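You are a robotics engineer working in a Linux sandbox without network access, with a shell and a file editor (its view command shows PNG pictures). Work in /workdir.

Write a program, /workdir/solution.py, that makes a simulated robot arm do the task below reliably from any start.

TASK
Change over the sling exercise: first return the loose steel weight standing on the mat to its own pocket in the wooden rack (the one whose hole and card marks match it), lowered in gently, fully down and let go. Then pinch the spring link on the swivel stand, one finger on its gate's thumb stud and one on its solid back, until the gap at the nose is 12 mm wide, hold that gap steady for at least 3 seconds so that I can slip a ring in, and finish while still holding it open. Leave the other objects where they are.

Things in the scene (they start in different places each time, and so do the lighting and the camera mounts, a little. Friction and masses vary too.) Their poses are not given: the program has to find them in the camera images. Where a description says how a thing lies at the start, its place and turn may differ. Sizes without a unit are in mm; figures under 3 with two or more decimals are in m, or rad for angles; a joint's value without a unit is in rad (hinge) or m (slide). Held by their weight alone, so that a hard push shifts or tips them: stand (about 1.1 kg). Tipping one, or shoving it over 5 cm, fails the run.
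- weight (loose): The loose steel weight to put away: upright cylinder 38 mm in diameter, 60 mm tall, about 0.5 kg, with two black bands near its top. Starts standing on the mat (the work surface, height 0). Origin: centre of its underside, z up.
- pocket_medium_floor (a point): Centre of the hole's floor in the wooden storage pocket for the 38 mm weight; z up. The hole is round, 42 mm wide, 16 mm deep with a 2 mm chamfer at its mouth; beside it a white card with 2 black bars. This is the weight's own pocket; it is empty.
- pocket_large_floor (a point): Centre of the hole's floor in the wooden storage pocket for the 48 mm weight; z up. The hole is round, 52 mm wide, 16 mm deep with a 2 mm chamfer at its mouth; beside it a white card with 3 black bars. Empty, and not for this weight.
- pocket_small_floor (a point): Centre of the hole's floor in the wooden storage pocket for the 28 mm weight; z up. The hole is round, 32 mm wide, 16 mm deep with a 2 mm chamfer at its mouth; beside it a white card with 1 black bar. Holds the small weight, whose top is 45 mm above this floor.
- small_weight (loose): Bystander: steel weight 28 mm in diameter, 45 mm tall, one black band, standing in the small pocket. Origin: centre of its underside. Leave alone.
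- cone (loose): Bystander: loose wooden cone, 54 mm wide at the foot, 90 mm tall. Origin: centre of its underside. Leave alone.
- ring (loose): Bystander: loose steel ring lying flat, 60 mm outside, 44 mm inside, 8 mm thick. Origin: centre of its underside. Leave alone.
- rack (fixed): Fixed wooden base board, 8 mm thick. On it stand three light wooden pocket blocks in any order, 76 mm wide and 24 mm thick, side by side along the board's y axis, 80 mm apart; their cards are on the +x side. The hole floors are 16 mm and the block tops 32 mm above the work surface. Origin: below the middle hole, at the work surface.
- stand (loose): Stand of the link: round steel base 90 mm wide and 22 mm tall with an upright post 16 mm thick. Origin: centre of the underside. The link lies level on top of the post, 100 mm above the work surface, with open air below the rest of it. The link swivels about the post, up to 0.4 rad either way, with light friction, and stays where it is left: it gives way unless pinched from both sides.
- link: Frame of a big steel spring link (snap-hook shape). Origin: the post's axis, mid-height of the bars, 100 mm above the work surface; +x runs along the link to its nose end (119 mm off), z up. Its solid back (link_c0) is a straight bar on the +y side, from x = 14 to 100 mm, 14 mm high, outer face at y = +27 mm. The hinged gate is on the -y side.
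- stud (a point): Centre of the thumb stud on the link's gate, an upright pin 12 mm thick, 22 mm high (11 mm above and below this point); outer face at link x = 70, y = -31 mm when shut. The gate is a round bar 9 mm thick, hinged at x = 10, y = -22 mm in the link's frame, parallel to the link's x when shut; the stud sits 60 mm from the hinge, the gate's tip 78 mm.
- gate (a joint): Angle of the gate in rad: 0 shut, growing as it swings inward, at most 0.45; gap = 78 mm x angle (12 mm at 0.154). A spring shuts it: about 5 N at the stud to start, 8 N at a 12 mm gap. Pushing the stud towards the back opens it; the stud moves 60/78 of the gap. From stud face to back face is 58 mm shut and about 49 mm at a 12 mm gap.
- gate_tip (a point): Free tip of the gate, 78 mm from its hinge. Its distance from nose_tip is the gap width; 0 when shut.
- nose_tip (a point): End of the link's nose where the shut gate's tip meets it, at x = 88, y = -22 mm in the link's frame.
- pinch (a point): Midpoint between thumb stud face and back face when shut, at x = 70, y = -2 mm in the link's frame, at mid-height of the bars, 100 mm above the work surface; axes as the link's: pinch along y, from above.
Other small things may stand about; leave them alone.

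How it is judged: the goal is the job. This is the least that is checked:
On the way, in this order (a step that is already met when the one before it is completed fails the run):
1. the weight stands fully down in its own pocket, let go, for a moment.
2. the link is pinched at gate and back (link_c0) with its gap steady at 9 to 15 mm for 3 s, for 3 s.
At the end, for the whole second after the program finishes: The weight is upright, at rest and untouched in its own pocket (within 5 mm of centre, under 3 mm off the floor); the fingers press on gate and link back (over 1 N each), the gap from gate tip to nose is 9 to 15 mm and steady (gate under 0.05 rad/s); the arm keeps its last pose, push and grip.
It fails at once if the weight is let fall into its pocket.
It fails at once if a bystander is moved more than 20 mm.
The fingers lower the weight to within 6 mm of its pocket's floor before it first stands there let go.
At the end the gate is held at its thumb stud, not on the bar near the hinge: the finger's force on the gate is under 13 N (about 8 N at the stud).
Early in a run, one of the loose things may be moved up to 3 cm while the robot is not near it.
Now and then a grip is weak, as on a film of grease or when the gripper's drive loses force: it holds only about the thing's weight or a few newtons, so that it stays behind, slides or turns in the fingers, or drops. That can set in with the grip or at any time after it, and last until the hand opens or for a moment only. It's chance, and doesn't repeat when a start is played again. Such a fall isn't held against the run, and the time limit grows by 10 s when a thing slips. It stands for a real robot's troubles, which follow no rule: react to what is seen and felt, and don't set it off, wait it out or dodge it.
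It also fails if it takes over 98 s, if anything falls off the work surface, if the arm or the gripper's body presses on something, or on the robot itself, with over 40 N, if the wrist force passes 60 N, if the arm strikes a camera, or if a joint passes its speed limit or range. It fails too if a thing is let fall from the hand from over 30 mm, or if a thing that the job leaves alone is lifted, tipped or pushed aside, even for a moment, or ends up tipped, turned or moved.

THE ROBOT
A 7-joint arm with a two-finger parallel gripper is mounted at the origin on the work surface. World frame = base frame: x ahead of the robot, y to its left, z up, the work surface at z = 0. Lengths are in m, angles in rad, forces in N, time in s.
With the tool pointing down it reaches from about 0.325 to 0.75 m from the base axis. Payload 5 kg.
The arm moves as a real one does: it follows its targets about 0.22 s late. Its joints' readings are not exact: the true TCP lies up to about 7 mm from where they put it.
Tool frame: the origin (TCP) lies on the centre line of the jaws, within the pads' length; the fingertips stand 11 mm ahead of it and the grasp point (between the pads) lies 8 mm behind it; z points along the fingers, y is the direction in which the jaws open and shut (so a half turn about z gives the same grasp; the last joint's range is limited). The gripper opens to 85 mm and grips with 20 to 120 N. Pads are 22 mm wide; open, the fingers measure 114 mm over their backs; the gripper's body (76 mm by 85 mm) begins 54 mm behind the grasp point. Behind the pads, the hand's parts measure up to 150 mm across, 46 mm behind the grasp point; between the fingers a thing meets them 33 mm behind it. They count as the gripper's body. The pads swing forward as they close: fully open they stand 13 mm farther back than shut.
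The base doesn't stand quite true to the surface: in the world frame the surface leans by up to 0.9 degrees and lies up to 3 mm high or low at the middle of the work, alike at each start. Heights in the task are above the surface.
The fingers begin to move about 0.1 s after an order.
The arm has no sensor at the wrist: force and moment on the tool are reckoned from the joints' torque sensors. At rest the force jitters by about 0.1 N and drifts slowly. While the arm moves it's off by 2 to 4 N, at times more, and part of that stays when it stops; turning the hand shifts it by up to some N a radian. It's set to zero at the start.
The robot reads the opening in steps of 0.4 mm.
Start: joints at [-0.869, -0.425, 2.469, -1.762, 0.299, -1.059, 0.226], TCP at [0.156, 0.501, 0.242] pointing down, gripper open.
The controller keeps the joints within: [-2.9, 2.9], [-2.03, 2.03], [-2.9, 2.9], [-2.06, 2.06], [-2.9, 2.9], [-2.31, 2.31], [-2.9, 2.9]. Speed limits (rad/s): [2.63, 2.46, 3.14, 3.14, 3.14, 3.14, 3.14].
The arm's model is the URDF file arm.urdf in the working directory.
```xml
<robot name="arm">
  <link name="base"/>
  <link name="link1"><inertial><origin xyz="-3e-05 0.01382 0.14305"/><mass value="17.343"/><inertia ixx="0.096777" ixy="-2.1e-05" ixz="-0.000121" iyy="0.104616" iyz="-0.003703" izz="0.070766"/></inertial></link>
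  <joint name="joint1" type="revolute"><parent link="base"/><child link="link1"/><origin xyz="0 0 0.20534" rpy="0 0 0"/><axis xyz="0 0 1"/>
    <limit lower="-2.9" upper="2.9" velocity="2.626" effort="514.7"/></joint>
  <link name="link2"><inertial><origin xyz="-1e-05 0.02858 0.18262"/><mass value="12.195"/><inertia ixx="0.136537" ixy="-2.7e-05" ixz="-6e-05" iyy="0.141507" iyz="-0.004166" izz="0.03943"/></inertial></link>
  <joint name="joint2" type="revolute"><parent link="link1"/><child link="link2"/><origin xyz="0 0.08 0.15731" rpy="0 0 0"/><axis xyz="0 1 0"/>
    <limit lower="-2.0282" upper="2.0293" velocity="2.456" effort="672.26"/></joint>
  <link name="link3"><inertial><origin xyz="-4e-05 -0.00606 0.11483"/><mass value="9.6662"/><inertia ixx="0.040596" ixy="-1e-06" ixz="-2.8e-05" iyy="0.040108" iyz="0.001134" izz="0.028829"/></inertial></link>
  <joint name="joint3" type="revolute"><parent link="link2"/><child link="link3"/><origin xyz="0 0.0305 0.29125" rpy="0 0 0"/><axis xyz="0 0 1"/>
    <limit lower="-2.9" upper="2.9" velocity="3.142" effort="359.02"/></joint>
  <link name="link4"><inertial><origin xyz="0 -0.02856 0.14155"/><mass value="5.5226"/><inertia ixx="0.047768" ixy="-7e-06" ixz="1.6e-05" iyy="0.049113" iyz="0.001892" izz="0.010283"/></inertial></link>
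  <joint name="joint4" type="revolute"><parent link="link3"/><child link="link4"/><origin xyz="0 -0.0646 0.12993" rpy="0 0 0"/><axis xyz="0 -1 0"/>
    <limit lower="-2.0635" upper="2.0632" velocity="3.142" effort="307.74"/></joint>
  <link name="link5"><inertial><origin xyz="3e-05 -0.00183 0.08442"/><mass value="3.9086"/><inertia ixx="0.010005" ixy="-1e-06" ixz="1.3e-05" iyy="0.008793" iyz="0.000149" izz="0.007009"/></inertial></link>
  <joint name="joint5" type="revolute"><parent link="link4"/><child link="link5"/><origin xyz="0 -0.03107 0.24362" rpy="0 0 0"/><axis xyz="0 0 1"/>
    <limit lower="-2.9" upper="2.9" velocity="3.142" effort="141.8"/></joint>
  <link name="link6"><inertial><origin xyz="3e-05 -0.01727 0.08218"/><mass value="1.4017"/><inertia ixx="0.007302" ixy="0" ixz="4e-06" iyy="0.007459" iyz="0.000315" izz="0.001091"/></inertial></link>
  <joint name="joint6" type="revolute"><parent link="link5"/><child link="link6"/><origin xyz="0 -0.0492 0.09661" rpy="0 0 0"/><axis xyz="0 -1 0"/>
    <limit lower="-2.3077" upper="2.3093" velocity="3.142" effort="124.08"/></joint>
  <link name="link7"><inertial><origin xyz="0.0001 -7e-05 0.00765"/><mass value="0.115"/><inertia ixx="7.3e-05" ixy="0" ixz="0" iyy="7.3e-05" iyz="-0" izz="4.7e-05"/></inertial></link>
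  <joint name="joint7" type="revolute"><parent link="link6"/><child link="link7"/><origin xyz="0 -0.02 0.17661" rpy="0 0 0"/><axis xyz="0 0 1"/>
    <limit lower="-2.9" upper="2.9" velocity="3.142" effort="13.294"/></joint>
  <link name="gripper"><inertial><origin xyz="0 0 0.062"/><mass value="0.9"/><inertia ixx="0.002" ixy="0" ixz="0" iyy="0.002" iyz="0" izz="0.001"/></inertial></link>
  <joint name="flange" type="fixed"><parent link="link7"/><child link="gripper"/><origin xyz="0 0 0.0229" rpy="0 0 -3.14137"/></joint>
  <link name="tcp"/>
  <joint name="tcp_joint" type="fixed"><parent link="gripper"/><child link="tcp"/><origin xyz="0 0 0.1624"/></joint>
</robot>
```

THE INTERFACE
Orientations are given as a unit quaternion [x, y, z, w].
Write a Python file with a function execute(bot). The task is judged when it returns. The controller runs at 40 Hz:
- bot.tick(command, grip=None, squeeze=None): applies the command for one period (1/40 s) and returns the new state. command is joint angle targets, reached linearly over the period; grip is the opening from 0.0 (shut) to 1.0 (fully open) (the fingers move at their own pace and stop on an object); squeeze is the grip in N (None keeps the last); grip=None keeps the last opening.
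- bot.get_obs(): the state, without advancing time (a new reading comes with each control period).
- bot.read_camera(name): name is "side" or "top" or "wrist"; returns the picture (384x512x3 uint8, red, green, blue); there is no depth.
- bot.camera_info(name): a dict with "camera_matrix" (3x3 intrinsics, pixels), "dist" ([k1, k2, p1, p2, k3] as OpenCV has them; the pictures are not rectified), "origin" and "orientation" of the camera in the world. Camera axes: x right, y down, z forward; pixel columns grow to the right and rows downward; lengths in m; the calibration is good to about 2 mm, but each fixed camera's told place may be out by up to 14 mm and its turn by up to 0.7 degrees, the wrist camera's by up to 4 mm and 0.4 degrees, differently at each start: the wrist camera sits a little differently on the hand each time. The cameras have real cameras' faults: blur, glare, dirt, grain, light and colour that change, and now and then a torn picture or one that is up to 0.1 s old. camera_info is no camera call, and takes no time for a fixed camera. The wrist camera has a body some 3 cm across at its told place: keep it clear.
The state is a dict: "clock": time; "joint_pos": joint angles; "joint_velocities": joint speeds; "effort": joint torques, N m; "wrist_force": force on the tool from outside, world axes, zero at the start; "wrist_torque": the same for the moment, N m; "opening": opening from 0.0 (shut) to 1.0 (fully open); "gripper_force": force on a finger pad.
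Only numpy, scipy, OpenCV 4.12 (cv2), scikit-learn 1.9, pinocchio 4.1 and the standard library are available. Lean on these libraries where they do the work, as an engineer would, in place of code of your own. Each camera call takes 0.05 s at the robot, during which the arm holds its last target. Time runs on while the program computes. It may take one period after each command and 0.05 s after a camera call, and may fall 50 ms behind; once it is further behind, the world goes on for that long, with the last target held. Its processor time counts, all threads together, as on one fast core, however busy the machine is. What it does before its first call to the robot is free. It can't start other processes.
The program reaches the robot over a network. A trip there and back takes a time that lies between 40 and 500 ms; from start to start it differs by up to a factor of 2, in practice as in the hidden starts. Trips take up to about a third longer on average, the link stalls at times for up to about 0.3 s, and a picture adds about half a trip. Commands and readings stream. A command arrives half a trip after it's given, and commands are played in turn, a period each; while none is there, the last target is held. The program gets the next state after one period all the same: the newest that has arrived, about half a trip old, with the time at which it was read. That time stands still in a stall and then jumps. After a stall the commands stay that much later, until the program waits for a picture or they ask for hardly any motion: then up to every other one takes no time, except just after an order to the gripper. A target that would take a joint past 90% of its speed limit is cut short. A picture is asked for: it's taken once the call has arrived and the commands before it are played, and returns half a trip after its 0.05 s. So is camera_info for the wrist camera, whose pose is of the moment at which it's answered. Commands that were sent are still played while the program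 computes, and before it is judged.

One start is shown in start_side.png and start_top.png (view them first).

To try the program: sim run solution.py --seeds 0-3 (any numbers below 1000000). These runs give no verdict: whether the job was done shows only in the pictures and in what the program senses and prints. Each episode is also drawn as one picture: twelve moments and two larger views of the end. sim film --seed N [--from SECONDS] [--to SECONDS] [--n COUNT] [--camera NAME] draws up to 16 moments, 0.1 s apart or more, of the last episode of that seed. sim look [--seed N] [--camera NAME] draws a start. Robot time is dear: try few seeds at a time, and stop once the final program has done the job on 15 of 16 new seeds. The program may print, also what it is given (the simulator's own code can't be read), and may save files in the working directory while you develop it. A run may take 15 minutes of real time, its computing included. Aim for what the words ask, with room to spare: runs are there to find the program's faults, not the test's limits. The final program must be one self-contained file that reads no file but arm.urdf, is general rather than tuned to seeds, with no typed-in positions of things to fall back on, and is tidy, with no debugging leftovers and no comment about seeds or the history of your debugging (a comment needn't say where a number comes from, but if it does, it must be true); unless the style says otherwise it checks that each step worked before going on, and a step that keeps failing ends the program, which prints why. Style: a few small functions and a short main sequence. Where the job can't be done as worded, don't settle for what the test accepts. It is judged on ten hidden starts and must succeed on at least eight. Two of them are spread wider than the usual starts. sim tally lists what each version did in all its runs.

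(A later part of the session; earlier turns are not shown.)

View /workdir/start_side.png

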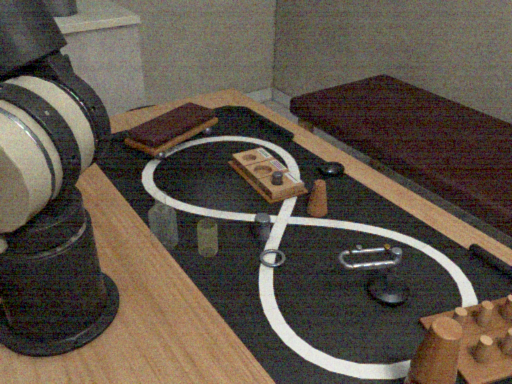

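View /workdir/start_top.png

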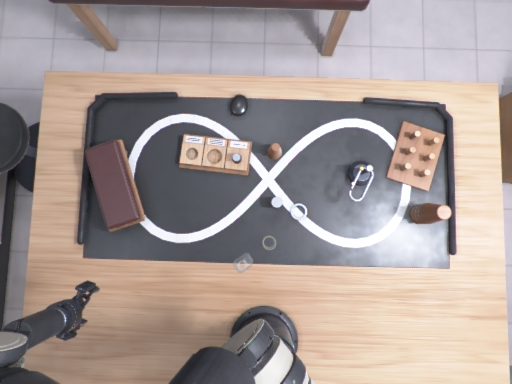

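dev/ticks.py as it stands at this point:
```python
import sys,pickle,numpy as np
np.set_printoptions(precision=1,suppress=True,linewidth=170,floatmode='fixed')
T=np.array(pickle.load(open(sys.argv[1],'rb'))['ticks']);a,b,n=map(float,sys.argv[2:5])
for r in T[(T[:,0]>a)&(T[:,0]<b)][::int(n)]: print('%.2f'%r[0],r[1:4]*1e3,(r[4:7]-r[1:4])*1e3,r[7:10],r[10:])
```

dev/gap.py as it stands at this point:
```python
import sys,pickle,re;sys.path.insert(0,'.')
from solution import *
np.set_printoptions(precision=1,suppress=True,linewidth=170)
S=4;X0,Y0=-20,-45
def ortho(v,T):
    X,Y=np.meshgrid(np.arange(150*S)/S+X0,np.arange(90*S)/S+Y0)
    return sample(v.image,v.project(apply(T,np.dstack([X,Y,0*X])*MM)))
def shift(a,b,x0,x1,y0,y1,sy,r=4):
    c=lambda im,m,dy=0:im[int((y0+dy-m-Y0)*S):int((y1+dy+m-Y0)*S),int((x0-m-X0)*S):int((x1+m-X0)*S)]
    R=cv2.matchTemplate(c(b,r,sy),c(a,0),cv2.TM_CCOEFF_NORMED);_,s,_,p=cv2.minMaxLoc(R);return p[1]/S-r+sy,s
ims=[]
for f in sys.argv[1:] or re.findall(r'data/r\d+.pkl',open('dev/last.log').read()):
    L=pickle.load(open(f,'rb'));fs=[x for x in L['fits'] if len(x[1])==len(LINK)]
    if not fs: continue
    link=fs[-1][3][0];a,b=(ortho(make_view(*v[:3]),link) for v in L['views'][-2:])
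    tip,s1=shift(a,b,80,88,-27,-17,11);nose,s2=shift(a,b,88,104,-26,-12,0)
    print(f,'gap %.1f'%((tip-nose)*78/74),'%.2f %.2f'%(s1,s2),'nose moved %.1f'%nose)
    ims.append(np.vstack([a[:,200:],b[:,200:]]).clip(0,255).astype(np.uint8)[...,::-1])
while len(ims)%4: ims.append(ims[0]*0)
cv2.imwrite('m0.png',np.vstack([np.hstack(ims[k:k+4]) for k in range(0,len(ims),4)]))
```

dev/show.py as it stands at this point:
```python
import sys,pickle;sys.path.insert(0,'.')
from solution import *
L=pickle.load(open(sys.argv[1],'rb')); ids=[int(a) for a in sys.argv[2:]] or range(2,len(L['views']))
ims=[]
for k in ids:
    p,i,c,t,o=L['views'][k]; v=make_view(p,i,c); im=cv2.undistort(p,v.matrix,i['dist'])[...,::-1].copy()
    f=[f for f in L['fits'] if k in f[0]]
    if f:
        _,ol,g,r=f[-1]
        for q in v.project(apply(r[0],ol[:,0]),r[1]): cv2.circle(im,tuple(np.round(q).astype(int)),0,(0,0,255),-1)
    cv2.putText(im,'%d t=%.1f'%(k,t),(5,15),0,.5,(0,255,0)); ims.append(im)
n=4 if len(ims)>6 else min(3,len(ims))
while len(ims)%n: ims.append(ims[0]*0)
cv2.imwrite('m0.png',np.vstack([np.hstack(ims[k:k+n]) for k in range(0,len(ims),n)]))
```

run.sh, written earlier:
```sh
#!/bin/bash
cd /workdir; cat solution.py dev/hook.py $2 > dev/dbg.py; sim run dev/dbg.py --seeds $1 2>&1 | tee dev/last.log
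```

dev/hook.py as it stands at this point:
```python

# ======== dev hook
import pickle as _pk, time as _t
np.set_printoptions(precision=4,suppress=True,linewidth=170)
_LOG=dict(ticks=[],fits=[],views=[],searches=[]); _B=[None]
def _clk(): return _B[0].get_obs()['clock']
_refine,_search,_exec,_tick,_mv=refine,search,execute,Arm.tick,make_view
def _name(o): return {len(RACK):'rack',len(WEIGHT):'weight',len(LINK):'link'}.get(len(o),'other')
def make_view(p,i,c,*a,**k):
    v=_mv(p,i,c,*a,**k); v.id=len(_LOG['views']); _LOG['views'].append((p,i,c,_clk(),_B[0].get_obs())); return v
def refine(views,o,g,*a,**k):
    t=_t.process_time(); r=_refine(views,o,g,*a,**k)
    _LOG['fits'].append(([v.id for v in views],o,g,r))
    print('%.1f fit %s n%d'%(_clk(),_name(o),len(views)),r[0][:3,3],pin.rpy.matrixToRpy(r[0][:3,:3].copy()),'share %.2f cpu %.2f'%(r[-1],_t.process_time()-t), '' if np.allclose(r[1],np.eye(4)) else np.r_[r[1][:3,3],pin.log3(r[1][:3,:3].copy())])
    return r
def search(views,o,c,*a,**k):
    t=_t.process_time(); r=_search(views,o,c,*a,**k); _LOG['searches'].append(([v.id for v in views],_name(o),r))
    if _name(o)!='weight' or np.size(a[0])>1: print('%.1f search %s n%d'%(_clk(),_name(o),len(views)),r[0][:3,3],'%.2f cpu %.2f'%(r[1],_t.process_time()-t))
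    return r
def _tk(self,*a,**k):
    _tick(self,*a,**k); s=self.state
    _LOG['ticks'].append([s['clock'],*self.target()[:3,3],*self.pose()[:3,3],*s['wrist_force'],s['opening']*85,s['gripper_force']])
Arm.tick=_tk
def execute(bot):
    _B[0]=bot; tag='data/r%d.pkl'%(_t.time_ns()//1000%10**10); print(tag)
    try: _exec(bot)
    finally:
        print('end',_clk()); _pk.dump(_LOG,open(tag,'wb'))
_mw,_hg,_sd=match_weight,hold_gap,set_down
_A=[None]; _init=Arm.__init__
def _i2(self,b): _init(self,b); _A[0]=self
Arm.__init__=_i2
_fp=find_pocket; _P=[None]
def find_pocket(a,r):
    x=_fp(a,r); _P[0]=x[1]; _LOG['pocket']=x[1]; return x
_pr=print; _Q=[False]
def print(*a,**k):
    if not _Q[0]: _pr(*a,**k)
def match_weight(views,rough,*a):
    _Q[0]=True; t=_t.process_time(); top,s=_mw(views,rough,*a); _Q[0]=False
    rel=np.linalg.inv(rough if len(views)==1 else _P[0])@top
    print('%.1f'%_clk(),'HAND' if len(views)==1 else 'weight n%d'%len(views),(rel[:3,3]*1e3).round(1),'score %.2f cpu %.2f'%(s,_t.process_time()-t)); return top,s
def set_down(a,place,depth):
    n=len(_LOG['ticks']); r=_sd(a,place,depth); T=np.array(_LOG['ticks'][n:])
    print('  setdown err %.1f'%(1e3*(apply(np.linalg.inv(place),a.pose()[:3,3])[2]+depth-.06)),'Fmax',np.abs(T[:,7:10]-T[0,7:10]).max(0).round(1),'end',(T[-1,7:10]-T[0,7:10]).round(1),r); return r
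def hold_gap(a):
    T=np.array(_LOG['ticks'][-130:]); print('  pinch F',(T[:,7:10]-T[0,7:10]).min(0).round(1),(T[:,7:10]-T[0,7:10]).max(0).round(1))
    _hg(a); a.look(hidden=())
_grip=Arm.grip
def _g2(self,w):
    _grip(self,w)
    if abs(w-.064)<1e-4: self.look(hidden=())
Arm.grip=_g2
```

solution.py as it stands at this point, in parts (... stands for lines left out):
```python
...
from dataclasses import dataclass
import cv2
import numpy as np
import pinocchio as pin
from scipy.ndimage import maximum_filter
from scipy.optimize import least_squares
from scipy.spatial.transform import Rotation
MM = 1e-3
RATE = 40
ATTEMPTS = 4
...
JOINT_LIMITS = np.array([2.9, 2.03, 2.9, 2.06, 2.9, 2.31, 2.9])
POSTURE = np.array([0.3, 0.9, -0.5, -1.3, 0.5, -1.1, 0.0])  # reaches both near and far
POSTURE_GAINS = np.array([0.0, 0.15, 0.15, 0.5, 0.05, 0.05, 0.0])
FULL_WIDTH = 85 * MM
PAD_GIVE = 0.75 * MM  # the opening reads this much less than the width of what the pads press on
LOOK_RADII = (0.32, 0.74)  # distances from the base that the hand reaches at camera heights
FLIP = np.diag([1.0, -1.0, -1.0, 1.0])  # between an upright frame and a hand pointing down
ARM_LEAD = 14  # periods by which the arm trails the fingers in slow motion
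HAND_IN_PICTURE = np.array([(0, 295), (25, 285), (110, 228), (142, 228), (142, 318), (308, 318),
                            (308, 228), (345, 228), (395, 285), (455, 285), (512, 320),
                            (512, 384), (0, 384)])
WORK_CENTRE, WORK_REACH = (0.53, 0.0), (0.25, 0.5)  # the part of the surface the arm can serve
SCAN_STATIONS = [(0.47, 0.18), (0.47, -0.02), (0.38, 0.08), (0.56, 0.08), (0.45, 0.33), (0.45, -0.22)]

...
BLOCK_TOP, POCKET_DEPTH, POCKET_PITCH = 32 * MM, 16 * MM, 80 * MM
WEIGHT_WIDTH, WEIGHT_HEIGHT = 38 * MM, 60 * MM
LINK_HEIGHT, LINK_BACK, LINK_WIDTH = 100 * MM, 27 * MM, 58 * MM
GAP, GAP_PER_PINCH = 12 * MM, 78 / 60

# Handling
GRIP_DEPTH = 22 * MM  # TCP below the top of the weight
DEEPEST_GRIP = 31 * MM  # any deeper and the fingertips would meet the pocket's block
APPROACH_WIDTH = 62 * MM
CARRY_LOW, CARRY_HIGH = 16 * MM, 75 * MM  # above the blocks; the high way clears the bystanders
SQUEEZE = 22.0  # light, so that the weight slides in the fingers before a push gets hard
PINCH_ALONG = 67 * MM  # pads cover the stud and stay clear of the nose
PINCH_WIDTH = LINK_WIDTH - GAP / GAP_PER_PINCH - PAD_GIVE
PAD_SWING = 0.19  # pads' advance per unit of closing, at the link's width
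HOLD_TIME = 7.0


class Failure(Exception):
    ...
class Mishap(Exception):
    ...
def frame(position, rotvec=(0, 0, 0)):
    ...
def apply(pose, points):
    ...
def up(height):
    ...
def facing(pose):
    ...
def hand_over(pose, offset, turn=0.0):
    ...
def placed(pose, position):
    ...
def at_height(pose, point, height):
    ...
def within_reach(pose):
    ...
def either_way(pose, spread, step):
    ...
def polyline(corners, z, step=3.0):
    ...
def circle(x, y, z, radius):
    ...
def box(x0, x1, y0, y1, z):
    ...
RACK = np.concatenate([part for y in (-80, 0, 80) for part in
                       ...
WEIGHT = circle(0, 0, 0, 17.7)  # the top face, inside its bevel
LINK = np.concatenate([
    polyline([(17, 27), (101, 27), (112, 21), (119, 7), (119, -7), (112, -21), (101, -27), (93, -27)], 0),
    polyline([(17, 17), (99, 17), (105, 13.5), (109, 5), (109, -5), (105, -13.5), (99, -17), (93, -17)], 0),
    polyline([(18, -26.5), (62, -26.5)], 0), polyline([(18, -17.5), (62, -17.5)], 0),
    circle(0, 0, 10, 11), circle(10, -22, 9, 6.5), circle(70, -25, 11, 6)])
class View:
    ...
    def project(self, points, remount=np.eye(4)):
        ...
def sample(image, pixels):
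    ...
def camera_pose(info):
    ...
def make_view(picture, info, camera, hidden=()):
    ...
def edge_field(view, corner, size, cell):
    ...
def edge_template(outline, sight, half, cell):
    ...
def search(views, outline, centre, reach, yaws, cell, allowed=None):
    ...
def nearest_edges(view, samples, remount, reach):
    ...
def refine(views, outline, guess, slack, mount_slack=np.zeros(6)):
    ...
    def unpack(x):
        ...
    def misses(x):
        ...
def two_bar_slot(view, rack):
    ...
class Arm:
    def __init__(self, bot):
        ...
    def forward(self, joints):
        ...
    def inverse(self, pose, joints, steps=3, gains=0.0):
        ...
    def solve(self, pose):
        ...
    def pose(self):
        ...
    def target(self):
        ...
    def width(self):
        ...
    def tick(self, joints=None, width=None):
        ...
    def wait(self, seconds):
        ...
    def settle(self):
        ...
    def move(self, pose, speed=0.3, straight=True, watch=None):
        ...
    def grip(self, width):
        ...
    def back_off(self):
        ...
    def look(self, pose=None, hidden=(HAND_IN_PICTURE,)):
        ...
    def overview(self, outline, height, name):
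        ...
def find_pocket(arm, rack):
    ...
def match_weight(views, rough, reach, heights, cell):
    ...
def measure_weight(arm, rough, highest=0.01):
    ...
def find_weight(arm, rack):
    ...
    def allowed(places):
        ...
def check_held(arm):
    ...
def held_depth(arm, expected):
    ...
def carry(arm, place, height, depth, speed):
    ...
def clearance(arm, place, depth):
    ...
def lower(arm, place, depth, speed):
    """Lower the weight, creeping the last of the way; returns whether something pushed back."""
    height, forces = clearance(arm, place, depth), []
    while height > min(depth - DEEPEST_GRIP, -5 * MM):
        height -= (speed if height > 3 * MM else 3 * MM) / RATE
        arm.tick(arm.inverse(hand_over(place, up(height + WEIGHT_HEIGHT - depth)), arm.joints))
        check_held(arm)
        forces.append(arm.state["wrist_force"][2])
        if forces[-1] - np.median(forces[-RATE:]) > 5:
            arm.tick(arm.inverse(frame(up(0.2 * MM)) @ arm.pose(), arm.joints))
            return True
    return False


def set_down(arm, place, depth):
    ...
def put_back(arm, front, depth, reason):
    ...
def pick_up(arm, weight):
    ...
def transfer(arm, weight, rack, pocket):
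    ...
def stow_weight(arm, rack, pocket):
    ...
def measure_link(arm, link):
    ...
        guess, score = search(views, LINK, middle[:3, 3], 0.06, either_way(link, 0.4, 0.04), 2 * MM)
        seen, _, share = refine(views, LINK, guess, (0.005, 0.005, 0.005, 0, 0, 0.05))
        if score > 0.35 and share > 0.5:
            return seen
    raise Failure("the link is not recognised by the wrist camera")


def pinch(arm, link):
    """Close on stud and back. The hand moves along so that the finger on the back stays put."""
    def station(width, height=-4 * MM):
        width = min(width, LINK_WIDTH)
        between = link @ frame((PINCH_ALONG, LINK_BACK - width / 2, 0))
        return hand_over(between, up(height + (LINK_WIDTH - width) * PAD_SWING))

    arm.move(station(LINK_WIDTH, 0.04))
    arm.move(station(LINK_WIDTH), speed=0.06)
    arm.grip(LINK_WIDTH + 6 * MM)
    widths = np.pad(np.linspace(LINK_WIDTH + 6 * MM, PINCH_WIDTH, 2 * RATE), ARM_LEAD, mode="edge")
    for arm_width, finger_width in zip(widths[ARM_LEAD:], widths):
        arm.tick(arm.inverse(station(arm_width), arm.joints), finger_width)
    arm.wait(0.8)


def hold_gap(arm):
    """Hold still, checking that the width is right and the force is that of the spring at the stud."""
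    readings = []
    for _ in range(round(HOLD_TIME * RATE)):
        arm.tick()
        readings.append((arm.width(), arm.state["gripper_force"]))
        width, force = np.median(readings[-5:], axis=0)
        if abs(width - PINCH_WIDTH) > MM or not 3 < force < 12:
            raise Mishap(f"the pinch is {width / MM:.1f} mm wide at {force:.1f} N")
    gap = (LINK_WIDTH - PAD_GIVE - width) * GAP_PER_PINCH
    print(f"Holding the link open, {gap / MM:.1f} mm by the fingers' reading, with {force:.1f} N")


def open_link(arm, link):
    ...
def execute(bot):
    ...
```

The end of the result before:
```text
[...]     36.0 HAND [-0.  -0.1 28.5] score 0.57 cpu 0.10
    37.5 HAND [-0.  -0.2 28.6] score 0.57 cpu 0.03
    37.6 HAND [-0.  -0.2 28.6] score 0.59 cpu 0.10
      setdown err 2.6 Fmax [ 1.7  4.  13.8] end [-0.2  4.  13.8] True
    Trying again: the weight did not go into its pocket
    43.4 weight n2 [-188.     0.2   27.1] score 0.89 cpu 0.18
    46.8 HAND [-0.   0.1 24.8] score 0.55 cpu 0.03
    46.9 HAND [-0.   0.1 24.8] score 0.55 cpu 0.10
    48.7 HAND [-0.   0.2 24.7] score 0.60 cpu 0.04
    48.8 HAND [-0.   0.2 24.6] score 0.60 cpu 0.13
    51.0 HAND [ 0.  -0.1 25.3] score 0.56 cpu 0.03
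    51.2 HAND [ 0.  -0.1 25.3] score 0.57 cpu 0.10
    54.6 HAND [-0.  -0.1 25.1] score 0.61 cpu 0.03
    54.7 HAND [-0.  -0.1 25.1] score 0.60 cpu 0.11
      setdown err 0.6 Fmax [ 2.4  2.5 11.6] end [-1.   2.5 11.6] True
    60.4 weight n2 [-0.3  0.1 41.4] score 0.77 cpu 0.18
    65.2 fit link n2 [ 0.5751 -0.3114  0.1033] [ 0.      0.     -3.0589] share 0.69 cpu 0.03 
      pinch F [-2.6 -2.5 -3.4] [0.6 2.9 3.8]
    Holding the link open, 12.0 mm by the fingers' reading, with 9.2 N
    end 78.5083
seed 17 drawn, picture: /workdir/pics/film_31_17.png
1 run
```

```bash
cd /workdir; python3 dev/ticks.py data/r6585691463.pkl 27.7 30.5 4; python3 - <<'E'
s=open('solution.py').read()
s=s.replace("SQUEEZE = 22.0","SQUEEZE = 20.0").replace("ARM_LEAD = 14","ARM_LEAD = 10")
s=s.replace('''        height -= (speed if height > 3 * MM else 3 * MM) / RATE
''','''        pace = speed if height > 3 * MM else 3 * MM
        height -= pace / RATE
''').replace("frame(up(0.2 * MM)) @ arm.pose()","frame(up(0.1 * pace)) @ arm.pose()")
a=s.index("def pinch(");b=s.index("def hold_gap(")
s=s[:a]+'''def pinch_pose(link, width, lift=0.0):
    """Hand pose that keeps the pad on the link's back in one place as the fingers close."""
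    width = min(width, LINK_WIDTH)
    between = link @ frame((PINCH_ALONG, LINK_BACK - width / 2, -4 * MM))
    return hand_over(between, up(lift + (LINK_WIDTH - width) * PAD_SWING))


def pinch(arm, link):
    """Close slowly on stud and back, yielding up or down so as not to lever the stand."""
    arm.move(pinch_pose(link, LINK_WIDTH, 0.04))
    arm.move(pinch_pose(link, LINK_WIDTH), speed=0.06)
    arm.grip(LINK_WIDTH + 6 * MM)
    widths = np.linspace(LINK_WIDTH + 6 * MM, PINCH_WIDTH, 2 * RATE)
    widths = np.pad(widths, (ARM_LEAD, 2 * RATE), mode="edge")
    free_force, lift = arm.state["wrist_force"][2], 0.0
    for arm_width, finger_width in zip(widths[ARM_LEAD:], widths):
        load = arm.state["wrist_force"][2] - free_force
        lift = np.clip(lift + 0.08 * MM * load / RATE, -1.5 * MM, 1.5 * MM)
        arm.tick(arm.inverse(pinch_pose(link, arm_width, lift), arm.joints), finger_width)


'''+s[b:]
open('solution.py','w').write(s)
h=open('dev/hook.py').read()
h=h.replace("_hg(a); a.look","_hg(a); print('  held Fz %.1f'%(a.state['wrist_force'][2]-T[0,9])); a.look").replace("[-130:]","[-160:]")
open('dev/hook.py','w').write(h)
E
dev/run.sh 18-23 | grep -v 'search rack\|fit rack n1\|search link\|drawn\|HAND'; python3 dev/gap.py
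```

```text
27.72 [613.1 311.2  87.9] [-1.0 -0.4 -0.3] [-5.0  2.2 -7.4] [37.1 22.8]
28.12 [613.1 311.2  87.1] [-0.1  0.7  1.5] [-4.0  1.0 -1.4] [42.0  0.0]
28.22 [613.2 311.2  85.6] [0.0 0.4 3.0] [-4.2  1.2 -1.0] [42.0  0.0]
28.32 [613.2 311.2  85.0] [0.2 0.0 3.6] [-5.0  5.2 18.7] [33.8 10.2]
28.65 [613.4 311.2  88.8] [ 0.9 -0.0  0.6] [-12.0   1.9  28.9] [28.1 14.7]
28.76 [613.4 311.2  88.8] [ 0.9 -0.1  0.7] [-9.3  2.4 16.5] [28.1  8.4]
28.86 [613.4 311.2  88.8] [ 0.8 -0.1  0.7] [-8.8  3.4 15.6] [28.1  7.9]
28.95 [613.4 311.2  88.8] [ 0.8 -0.1  0.7] [-8.5  3.8 15.0] [28.1  7.8]
29.04 [613.4 311.2  88.8] [ 0.7 -0.1  0.7] [-8.4  3.9 14.9] [28.1  7.7]
29.16 [613.4 311.2  88.8] [ 0.7 -0.2  0.7] [-8.3  4.0 14.7] [28.1  7.6]
29.26 [613.4 311.2  88.8] [ 0.7 -0.1  0.7] [-8.0  4.4 14.7] [28.1  7.6]
29.34 [613.4 311.2  88.8] [ 0.7 -0.1  0.7] [-8.4  4.2 14.7] [28.1  7.6]
29.45 [613.4 311.2  88.8] [ 0.7 -0.1  0.7] [-8.4  4.2 14.7] [28.1  7.6]
29.56 [613.4 311.2  88.8] [ 0.7 -0.1  0.7] [-8.3  4.4 14.7] [28.1  7.6]
29.65 [613.4 311.2  88.8] [ 0.7 -0.1  0.7] [-8.4  4.1 14.8] [28.1  7.6]
29.76 [613.4 311.2  88.8] [ 0.7 -0.1  0.7] [-8.4  4.2 14.7] [28.1  7.6]
29.84 [613.4 311.2  88.8] [ 0.7 -0.1  0.7] [-8.5  4.2 14.8] [28.1  7.6]
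29.95 [613.4 311.2  88.8] [ 0.7 -0.2  0.6] [-3.8  1.6 -0.3] [33.8  0.0]
30.06 [613.4 311.2  88.8] [ 0.7 -0.2  0.6] [-3.6  1.6 -0.1] [41.7  0.0]
30.14 [613.4 311.2  88.8] [ 0.4 -0.2  0.4] [-4.4  1.3 -0.1] [47.3  0.0]
30.25 [613.4 311.2  88.8] [ 0.2 -0.2  0.3] [-4.3  1.1 -0.3] [53.3  0.0]
30.36 [613.4 311.2  88.8] [ 0.1 -0.2  0.2] [-4.6  0.9 -0.2] [61.2  0.0]
30.43 [613.4 311.2  88.8] [ 0.0 -0.2  0.2] [-4.6  1.0 -0.2] [61.9  0.0]
seed 18: ran (59.14 s, 1.72 s of it while the program computed)
  peaks (forces smoothed over 0.04 s; joint_speed as a share of its limit): {'wrist_N': 20.43, 'joint_speed': 0.58}
  printed:
    data/r6799914046.pkl
    11.8 fit rack n3 [0.6248 0.1875 0.0369] [ 0.0064 -0.0192 -0.1642] share 0.92 cpu 0.08 [-0.0015 -0.0017 -0.0001 -0.0011  0.002   0.0007]
    16.5 search weight n2 [0.4163 0.1408 0.0623] 0.62 cpu 0.10
    20.6 weight n2 [-198.8    0.9   28.1] score 0.59 cpu 0.09
      setdown err 0.1 Fmax [ 4.2  2.2 15.3] end [-4.2 -1.1 15.3] True
    38.2 weight n2 [-0.   0.5 41.5] score 0.60 cpu 0.16
    43.5 fit link n2 [ 0.5748 -0.3261  0.0995] [ 0.      0.     -3.0004] share 0.51 cpu 0.03 
      pinch F [-2.6 -3.6 -5. ] [0.6 2.8 5.8]
    Holding the link open, 12.0 mm by the fingers' reading, with 9.3 N
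      held Fz 4.9
    end 57.75
seed 19: ran (61.47 s, 1.58 s of it while the program computed)
  peaks (forces smoothed over 0.04 s; joint_speed as a share of its limit): {'wrist_N': 18.94, 'joint_speed': 0.56}
  printed:
    data/r6799913703.pkl
    11.9 fit rack n3 [0.6275 0.2323 0.0342] [ 0.0106 -0.0222 -0.1759] share 0.99 cpu 0.08 [ 0.0022 -0.0006 -0.     -0.0038 -0.0019 -0.001 ]
    16.7 search weight n2 [0.4371 0.1541 0.0583] 0.68 cpu 0.11
    20.9 weight n2 [-174.4 -188.6   28.8] score 0.73 cpu 0.09
      setdown err 0.6 Fmax [ 3.8  3.4 12.3] end [-3.8  1.8 12.2] True
    40.0 weight n2 [-0.1  0.6 43. ] score 0.75 cpu 0.17
    45.8 fit link n2 [ 0.5605 -0.2896  0.0992] [ 0.     -0.      3.0968] share 0.70 cpu 0.03 
      pinch F [-1.2 -1.1 -6.7] [1.1 2.5 4.5]
    Holding the link open, 12.0 mm by the fingers' reading, with 8.9 N
      held Fz 4.3
    end 60.075
seed 20: ran (60.59 s, 1.53 s of it while the program computed)
  peaks (forces smoothed over 0.04 s; joint_speed as a share of its limit): {'wrist_N': 20.31, 'joint_speed': 0.59}
  printed:
    data/r6799913823.pkl
    11.3 fit rack n3 [0.6116 0.226  0.0358] [ 0.0099 -0.0202  0.0155] share 0.97 cpu 0.08 [-0.0005  0.0012  0.      0.0025  0.0009  0.0003]
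    15.5 search weight n2 [0.4718 0.0429 0.0599] 0.81 cpu 0.10
    19.5 weight n2 [-142.4 -260.5   29.4] score 0.77 cpu 0.09
      setdown err 0.0 Fmax [2.2 2.3 8.7] end [-0.3 -0.7  8.7] True
    39.5 weight n2 [-0.   0.7 41.3] score 0.80 cpu 0.18
    45.0 fit link n2 [ 0.5843 -0.2585  0.1017] [ 0.      0.     -2.9518] share 0.67 cpu 0.03 
      pinch F [-0.9 -0.  -5.1] [1.6 4.4 4.4]
    Holding the link open, 12.0 mm by the fingers' reading, with 9.1 N
      held Fz 2.7
    end 59.225
seed 21: ran (58.46 s, 1.56 s of it while the program computed)
  peaks (forces smoothed over 0.04 s; joint_speed as a share of its limit): {'wrist_N': 17.24, 'joint_speed': 0.54}
  printed:
    data/r6799914040.pkl
    11.7 fit rack n3 [0.6323 0.1544 0.0361] [ 0.0088 -0.017  -0.1569] share 0.97 cpu 0.08 [-0.0002  0.002   0.0001 -0.0012 -0.0028 -0.0009]
    16.1 search weight n2 [0.5049 0.1001 0.0613] 0.75 cpu 0.09
    19.9 weight n2 [-117.   -73.8   27.4] score 0.72 cpu 0.09
      setdown err 0.8 Fmax [ 2.6  1.8 12.6] end [-1.5  1.1 12.6] True
    37.6 weight n2 [ 0.1  0.3 42.2] score 0.72 cpu 0.16
    42.9 fit link n2 [ 0.5966 -0.3182  0.1005] [ 0.     -0.      2.8927] share 0.69 cpu 0.04 
      pinch F [-3.4 -1.9 -3.8] [0.8 3.1 4.7]
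    Holding the link open, 12.0 mm by the fingers' reading, with 8.8 N
      held Fz 0.1
    end 57.0583
seed 22: ran (59.78 s, 1.57 s of it while the program computed)
  peaks (forces smoothed over 0.04 s; joint_speed as a share of its limit): {'wrist_N': 16.39, 'joint_speed': 0.59}
  printed:
    data/r6868325770.pkl
    11.9 fit rack n3 [0.6139 0.1793 0.0331] [ 0.0013 -0.0193  0.0713] share 0.98 cpu 0.10 [-0.0008 -0.0008 -0.     -0.0021 -0.0002  0.0001]
    16.5 search weight n2 [0.4539 0.1303 0.059 ] 0.70 cpu 0.10
    20.8 weight n2 [-165.6   42.2   27. ] score 0.77 cpu 0.10
      setdown err 0.4 Fmax [ 3.   1.5 12.5] end [-0.6 -0.5 12.5] True
    38.6 weight n2 [ 0.2 -0.4 42.1] score 0.73 cpu 0.19
    43.9 fit link n2 [ 0.5993 -0.2783  0.0986] [ 0.      0.     -3.0136] share 0.75 cpu 0.03 
      pinch F [-2.9 -2.5 -4.6] [0.1 2.2 4.4]
    Holding the link open, 12.0 mm by the fingers' reading, with 9.4 N
      held Fz 3.8
    end 58.4
seed 23: ran (60.55 s, 1.51 s of it while the program computed)
  peaks (forces smoothed over 0.04 s; joint_speed as a share of its limit): {'wrist_N': 18.84, 'joint_speed': 0.59}
  printed:
    data/r6869904765.pkl
    11.3 fit rack n3 [0.5998 0.2755 0.0377] [ 0.0052 -0.018  -0.1507] share 0.91 cpu 0.11 [-0.0013  0.0002  0.      0.0018  0.0008  0.0005]
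    15.7 search weight n2 [0.5123 0.0943 0.0637] 0.63 cpu 0.09
    19.7 weight n2 [ -60.9 -111.    24.7] score 0.54 cpu 0.09
    21.7 weight n3 [ -60.4 -112.4   27.8] score 0.83 cpu 0.13
      setdown err 0.7 Fmax [ 1.7  1.6 12.4] end [-0.7 -0.8 12.4] True
    39.7 weight n2 [-0.4  0.7 41. ] score 0.72 cpu 0.19
    45.0 fit link n2 [ 0.5    -0.2044  0.1031] [ 0.      0.     -2.8505] share 0.76 cpu 0.04 
      pinch F [-2.5 -0.9 -6. ] [0.4 3.  3.8]
    Holding the link open, 12.0 mm by the fingers' reading, with 9.0 N
      held Fz 3.0
    end 59.1417
6 run
data/r6799914046.pkl gap 12.4 0.90 0.88 nose moved 0.2
data/r6799913703.pkl gap 12.1 0.93 0.96 nose moved 0.5
data/r6799913823.pkl gap 12.1 0.96 0.92 nose moved 0.2
data/r6799914040.pkl gap 15.0 0.48 0.81 nose moved -0.2
data/r6868325770.pkl gap 11.9 0.92 0.81 nose moved -0.2
data/r6869904765.pkl gap 11.1 0.76 0.95 nose moved 1.0
```

```bash
cd /workdir; cp m0.png m1.png; grep 'search link n2' dev/last.log; python3 dev/show.py data/r6799914046.pkl 6 7 8 9 14 15 16 17
```

View /workdir/m0.png

View /workdir/m1.png

```text
    43.5 search link n2 [ 0.5772 -0.3269  0.1   ] 0.50 cpu 0.21
    45.8 search link n2 [ 0.5609 -0.2898  0.1   ] 0.49 cpu 0.21
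    45.0 search link n2 [ 0.5855 -0.2564  0.1   ] 0.56 cpu 0.21
    42.9 search link n2 [ 0.5985 -0.3184  0.1   ] 0.59 cpu 0.21
    43.9 search link n2 [ 0.6002 -0.2754  0.1   ] 0.65 cpu 0.18
    45.0 search link n2 [ 0.5007 -0.203   0.1   ] 0.49 cpu 0.19
```

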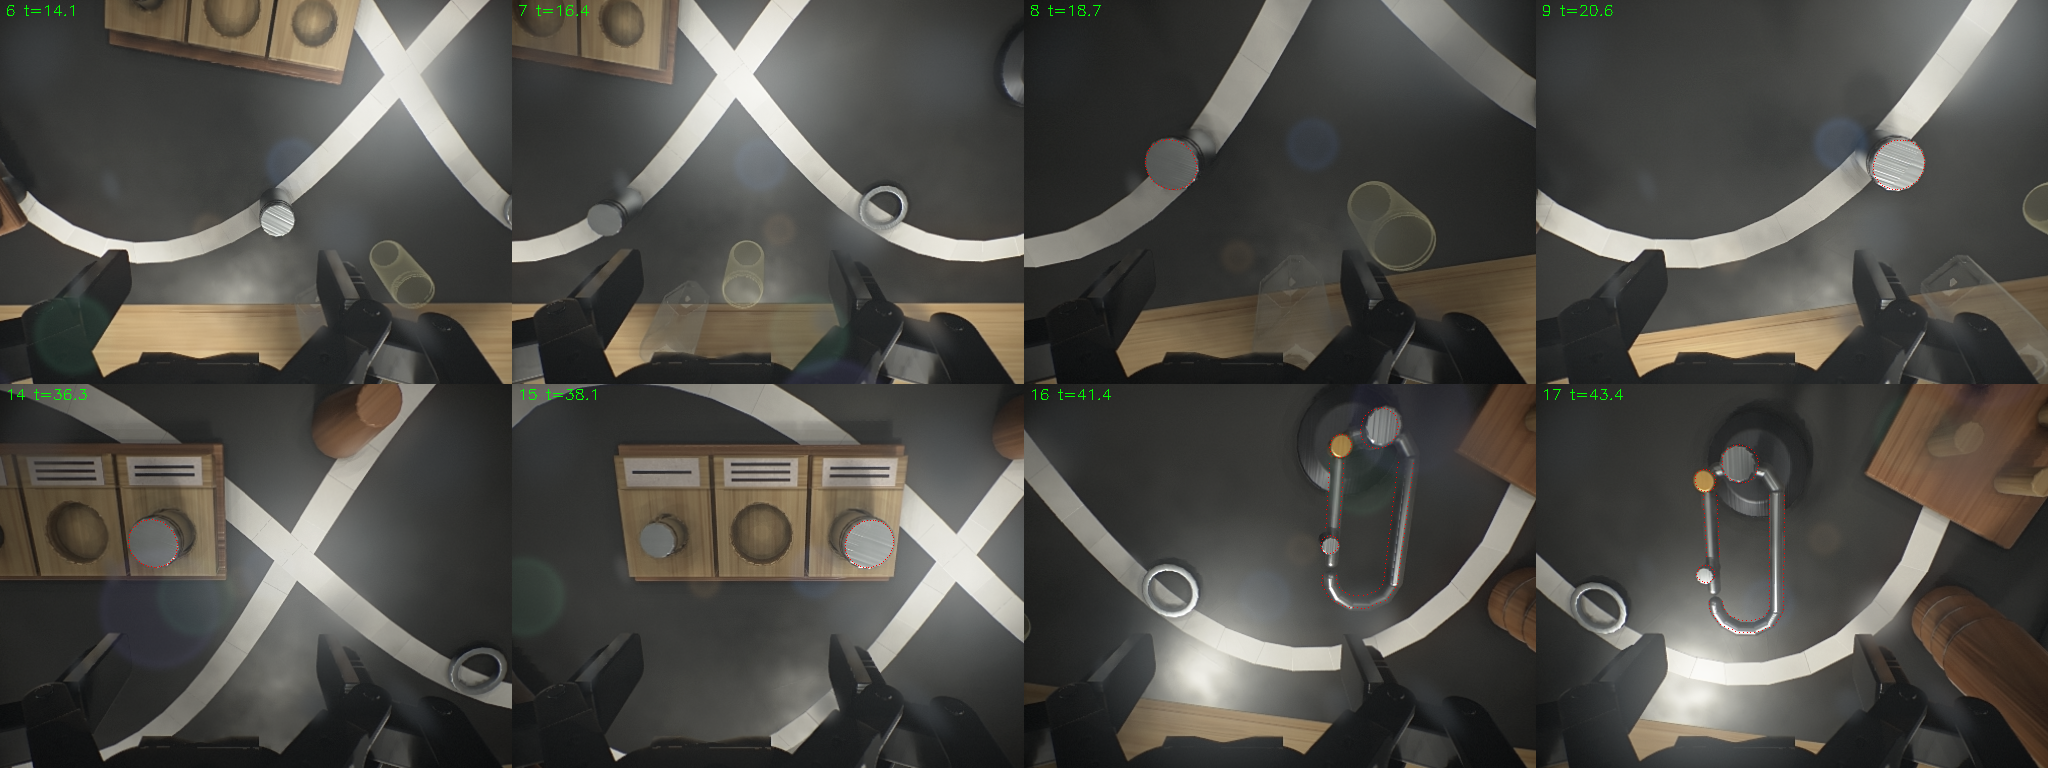

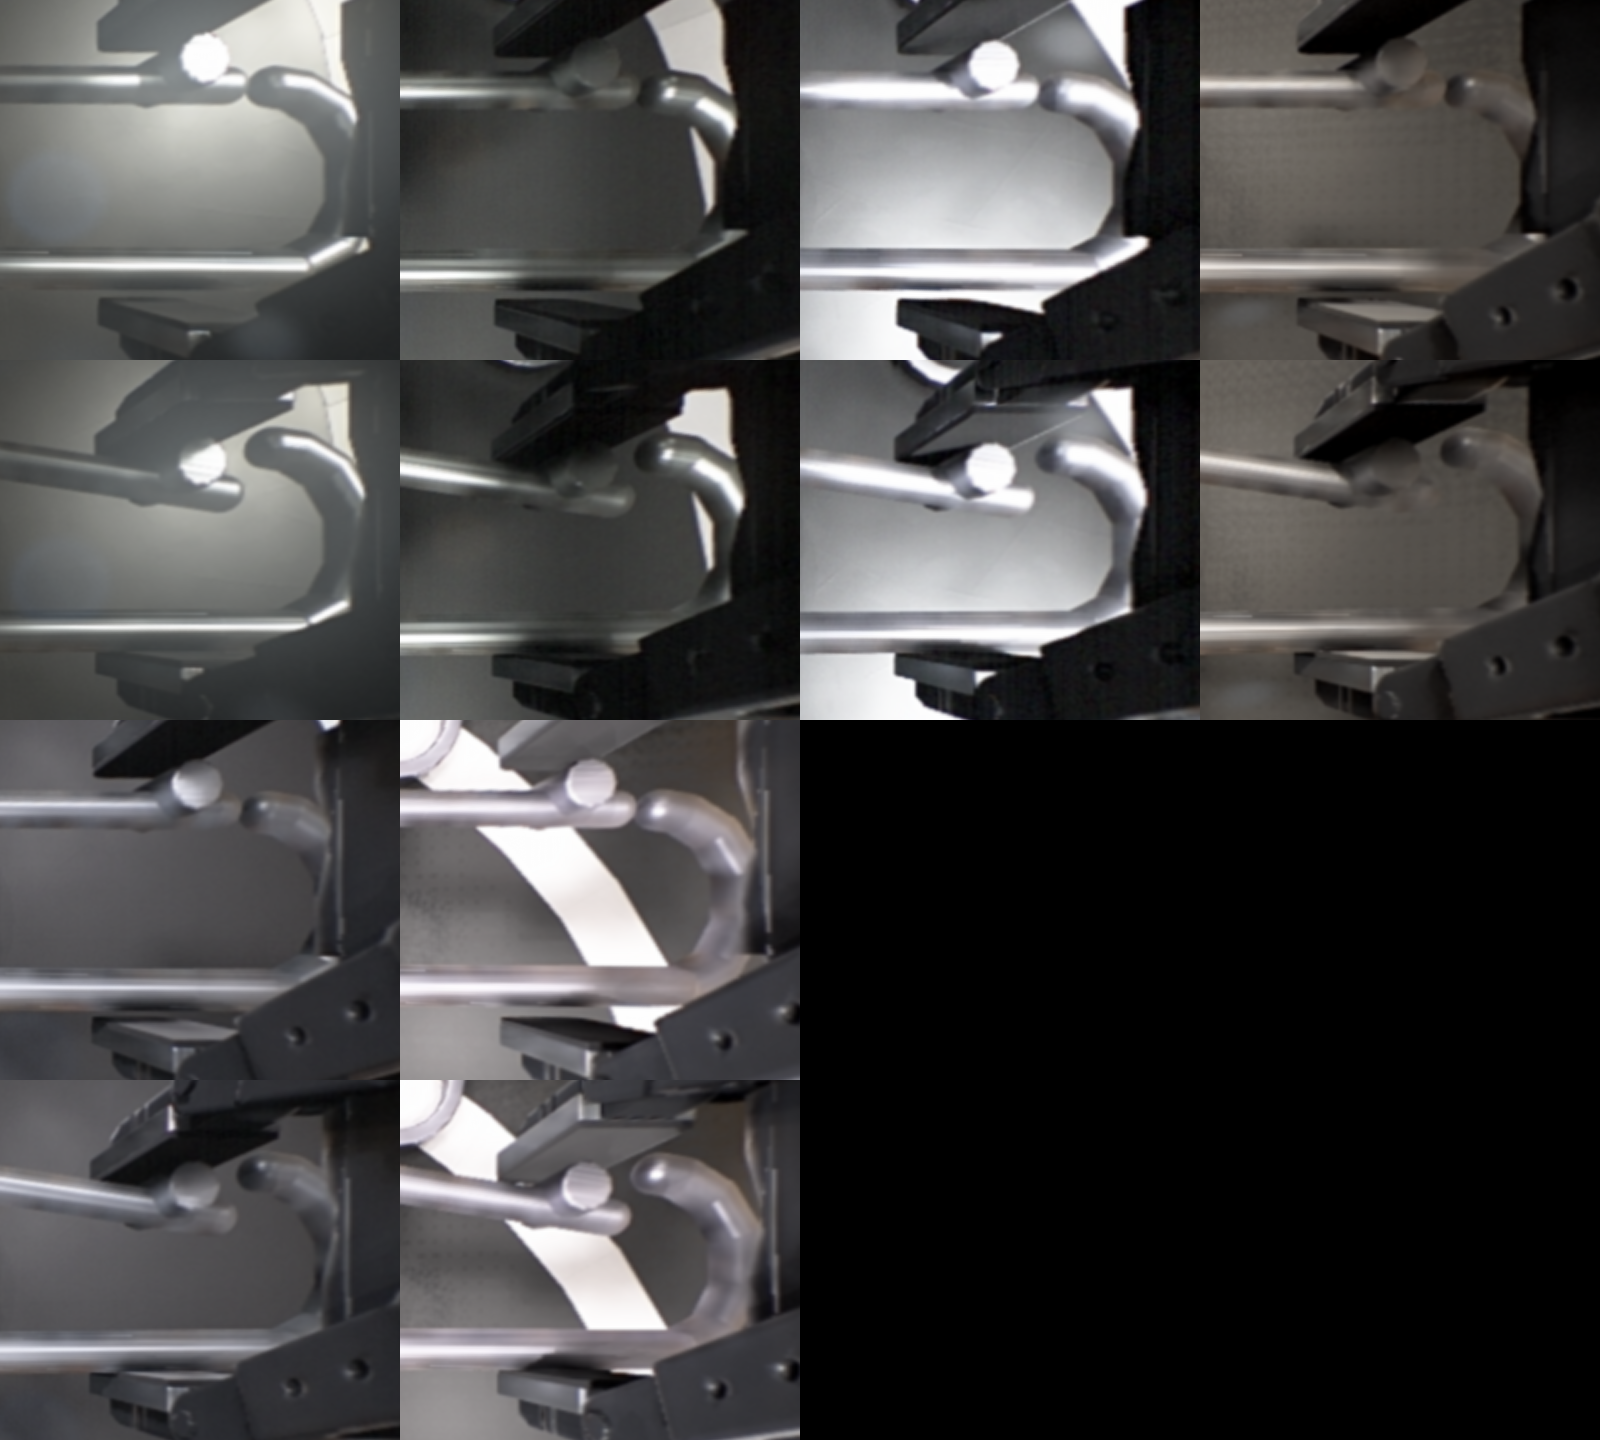

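```bash
cd /workdir; cat > dev/t7.py <<'E'
import sys,pickle,re,glob;sys.path.insert(0,'.')
from solution import *
np.set_printoptions(precision=2,suppress=True,linewidth=170)
for f in sorted(glob.glob('data/r*.pkl')):
    L=pickle.load(open(f,'rb'))
    if 'pocket' not in L: continue
    V=[make_view(p,i,c,[HAND_IN_PICTURE]) for p,i,c,t,o in L['views']]
    rack=[x for x in L['fits'] if len(x[0])==3][0][3][0]
    S=[s for s in L['searches'] if s[1]=='weight' and s[0][0]==6][-1];w=S[2][0][:3,3]
    def allowed(P):
        x,y,_=np.moveaxis(apply(np.linalg.inv(rack),P),2,0);return ((abs(x)>.05)|(abs(y)>.13))&(np.linalg.norm(P-w,axis=2)>.025)
    g,s=search([V[k] for k in S[0]],WEIGHT,np.r_[WORK_CENTRE,w[2]],WORK_REACH,[0],.0015,allowed)
    # all wrist views that may see the glass
    gl=max((search(V[6:11],WEIGHT,np.array([.335,-.01,z]),.03,[0],.001)[1],z) for z in np.arange(.05,.07,.003))
    lk=[x for x in L['fits'] if len(x[1])==len(LINK)][0];T=lk[3][0];yaw=np.arctan2(T[1,0],T[0,0]);vs=[V[k] for k in lk[0]]
    a,b=(search(vs,LINK,apply(T,(.055,0,0)),.02,y+np.arange(-.08,.09,.04),.002)[1] for y in (yaw,yaw+np.pi))
    r1=L['fits'][0][3][0];cards=[]
    for y in (-.08,0,.08):
        pts=[[(x,y+dy,0) for dy in np.linspace(-20,20,11)*MM] for x in np.array([48,51,54])*MM]
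        n,m,fa=np.median(sample(V[2].image,V[2].project(apply(r1,pts))),axis=(1,2));cards.append(m-max(n,fa))
    print(f[-8:-4],'scan %.2f false %.2f'%(S[2][1],s),g[:2,3],'glass %.2f'%gl[0],'link %.2f flip %.2f'%(a,b),np.sort(cards).round())
E
python3 dev/t7.py
```

```text
3588 scan 0.69 false 0.24 [ 0.33 -0.02] glass 0.23 link 0.60 flip 0.35 [-132. -114.  124.]
3677 scan 0.55 false 0.42 [ 0.44 -0.1 ] glass 0.38 link 0.58 flip 0.28 [-110.  -80.  108.]
4707 scan 0.88 false 0.23 [ 0.33 -0.02] glass 0.22 link 0.64 flip 0.29 [-159. -147.  121.]
0261 scan 0.80 false 0.26 [ 0.33 -0.02] glass 0.26 link 0.60 flip 0.29 [-163. -140.  154.]
0676 scan 0.72 false 0.25 [ 0.33 -0.02] glass 0.22 link 0.55 flip 0.30 [-136. -108.  143.]
0773 scan 0.60 false 0.30 [ 0.33 -0.01] glass 0.45 link 0.57 flip 0.31 [-91. -30. 153.]
2431 scan 0.82 false 0.30 [ 0.33 -0.02] glass 0.30 link 0.62 flip 0.30 [-150. -129.  131.]
4248 scan 0.71 false 0.26 [ 0.33 -0.01] glass 0.25 link 0.59 flip 0.31 [-114. -103.  112.]
8077 scan 0.76 false 0.19 [ 0.47 -0.08] glass 0.10 link 0.56 flip 0.35 [-146. -127.  148.]
1526 scan 0.72 false 0.28 [ 0.33 -0.02] glass 0.28 link 0.55 flip 0.31 [-149. -111.  155.]
4360 scan 0.63 false 0.25 [ 0.33 -0.02] glass 0.50 link 0.63 flip 0.32 [-135. -120.   93.]
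8208 scan 0.90 false 0.28 [0.47 0.08] glass 0.42 link 0.61 flip 0.35 [-174. -171.  154.]
4627 scan 0.47 false 0.28 [ 0.56 -0.04] glass 0.33 link 0.62 flip 0.35 [-164. -152.  152.]
5802 scan 0.70 false 0.25 [ 0.33 -0.02] glass 0.32 link 0.62 flip 0.38 [-139.  -72.  150.]
9948 scan 0.73 false 0.29 [ 0.33 -0.02] glass 0.36 link 0.51 flip 0.30 [-150. -136.  143.]
5644 scan 0.75 false 0.26 [ 0.33 -0.02] glass 0.37 link 0.55 flip 0.30 [-141. -139.  134.]
1463 scan 0.72 false 0.24 [ 0.33 -0.02] glass 0.26 link 0.58 flip 0.34 [-161. -144.  167.]
0834 scan 0.50 false 0.24 [ 0.33 -0.01] glass 0.28 link 0.57 flip 0.29 [-143. -130.  133.]
3703 scan 0.68 false 0.26 [ 0.33 -0.02] glass 0.38 link 0.49 flip 0.27 [-148. -127.  126.]
3823 scan 0.81 false 0.23 [0.59 0.09] glass 0.20 link 0.58 flip 0.33 [-145. -136.  143.]
4040 scan 0.75 false 0.29 [ 0.33 -0.02] glass 0.28 link 0.62 flip 0.30 [-152. -132.  153.]
4046 scan 0.62 false 0.21 [0.61 0.03] glass 0.24 link 0.49 flip 0.25 [-85. -80.  97.]
5770 scan 0.70 false 0.28 [ 0.33 -0.02] glass 0.26 link 0.66 flip 0.29 [-138. -128.  138.]
4765 scan 0.63 false 0.29 [ 0.33 -0.02] glass 0.30 link 0.51 flip 0.32 [-103.  -97.   95.]
```

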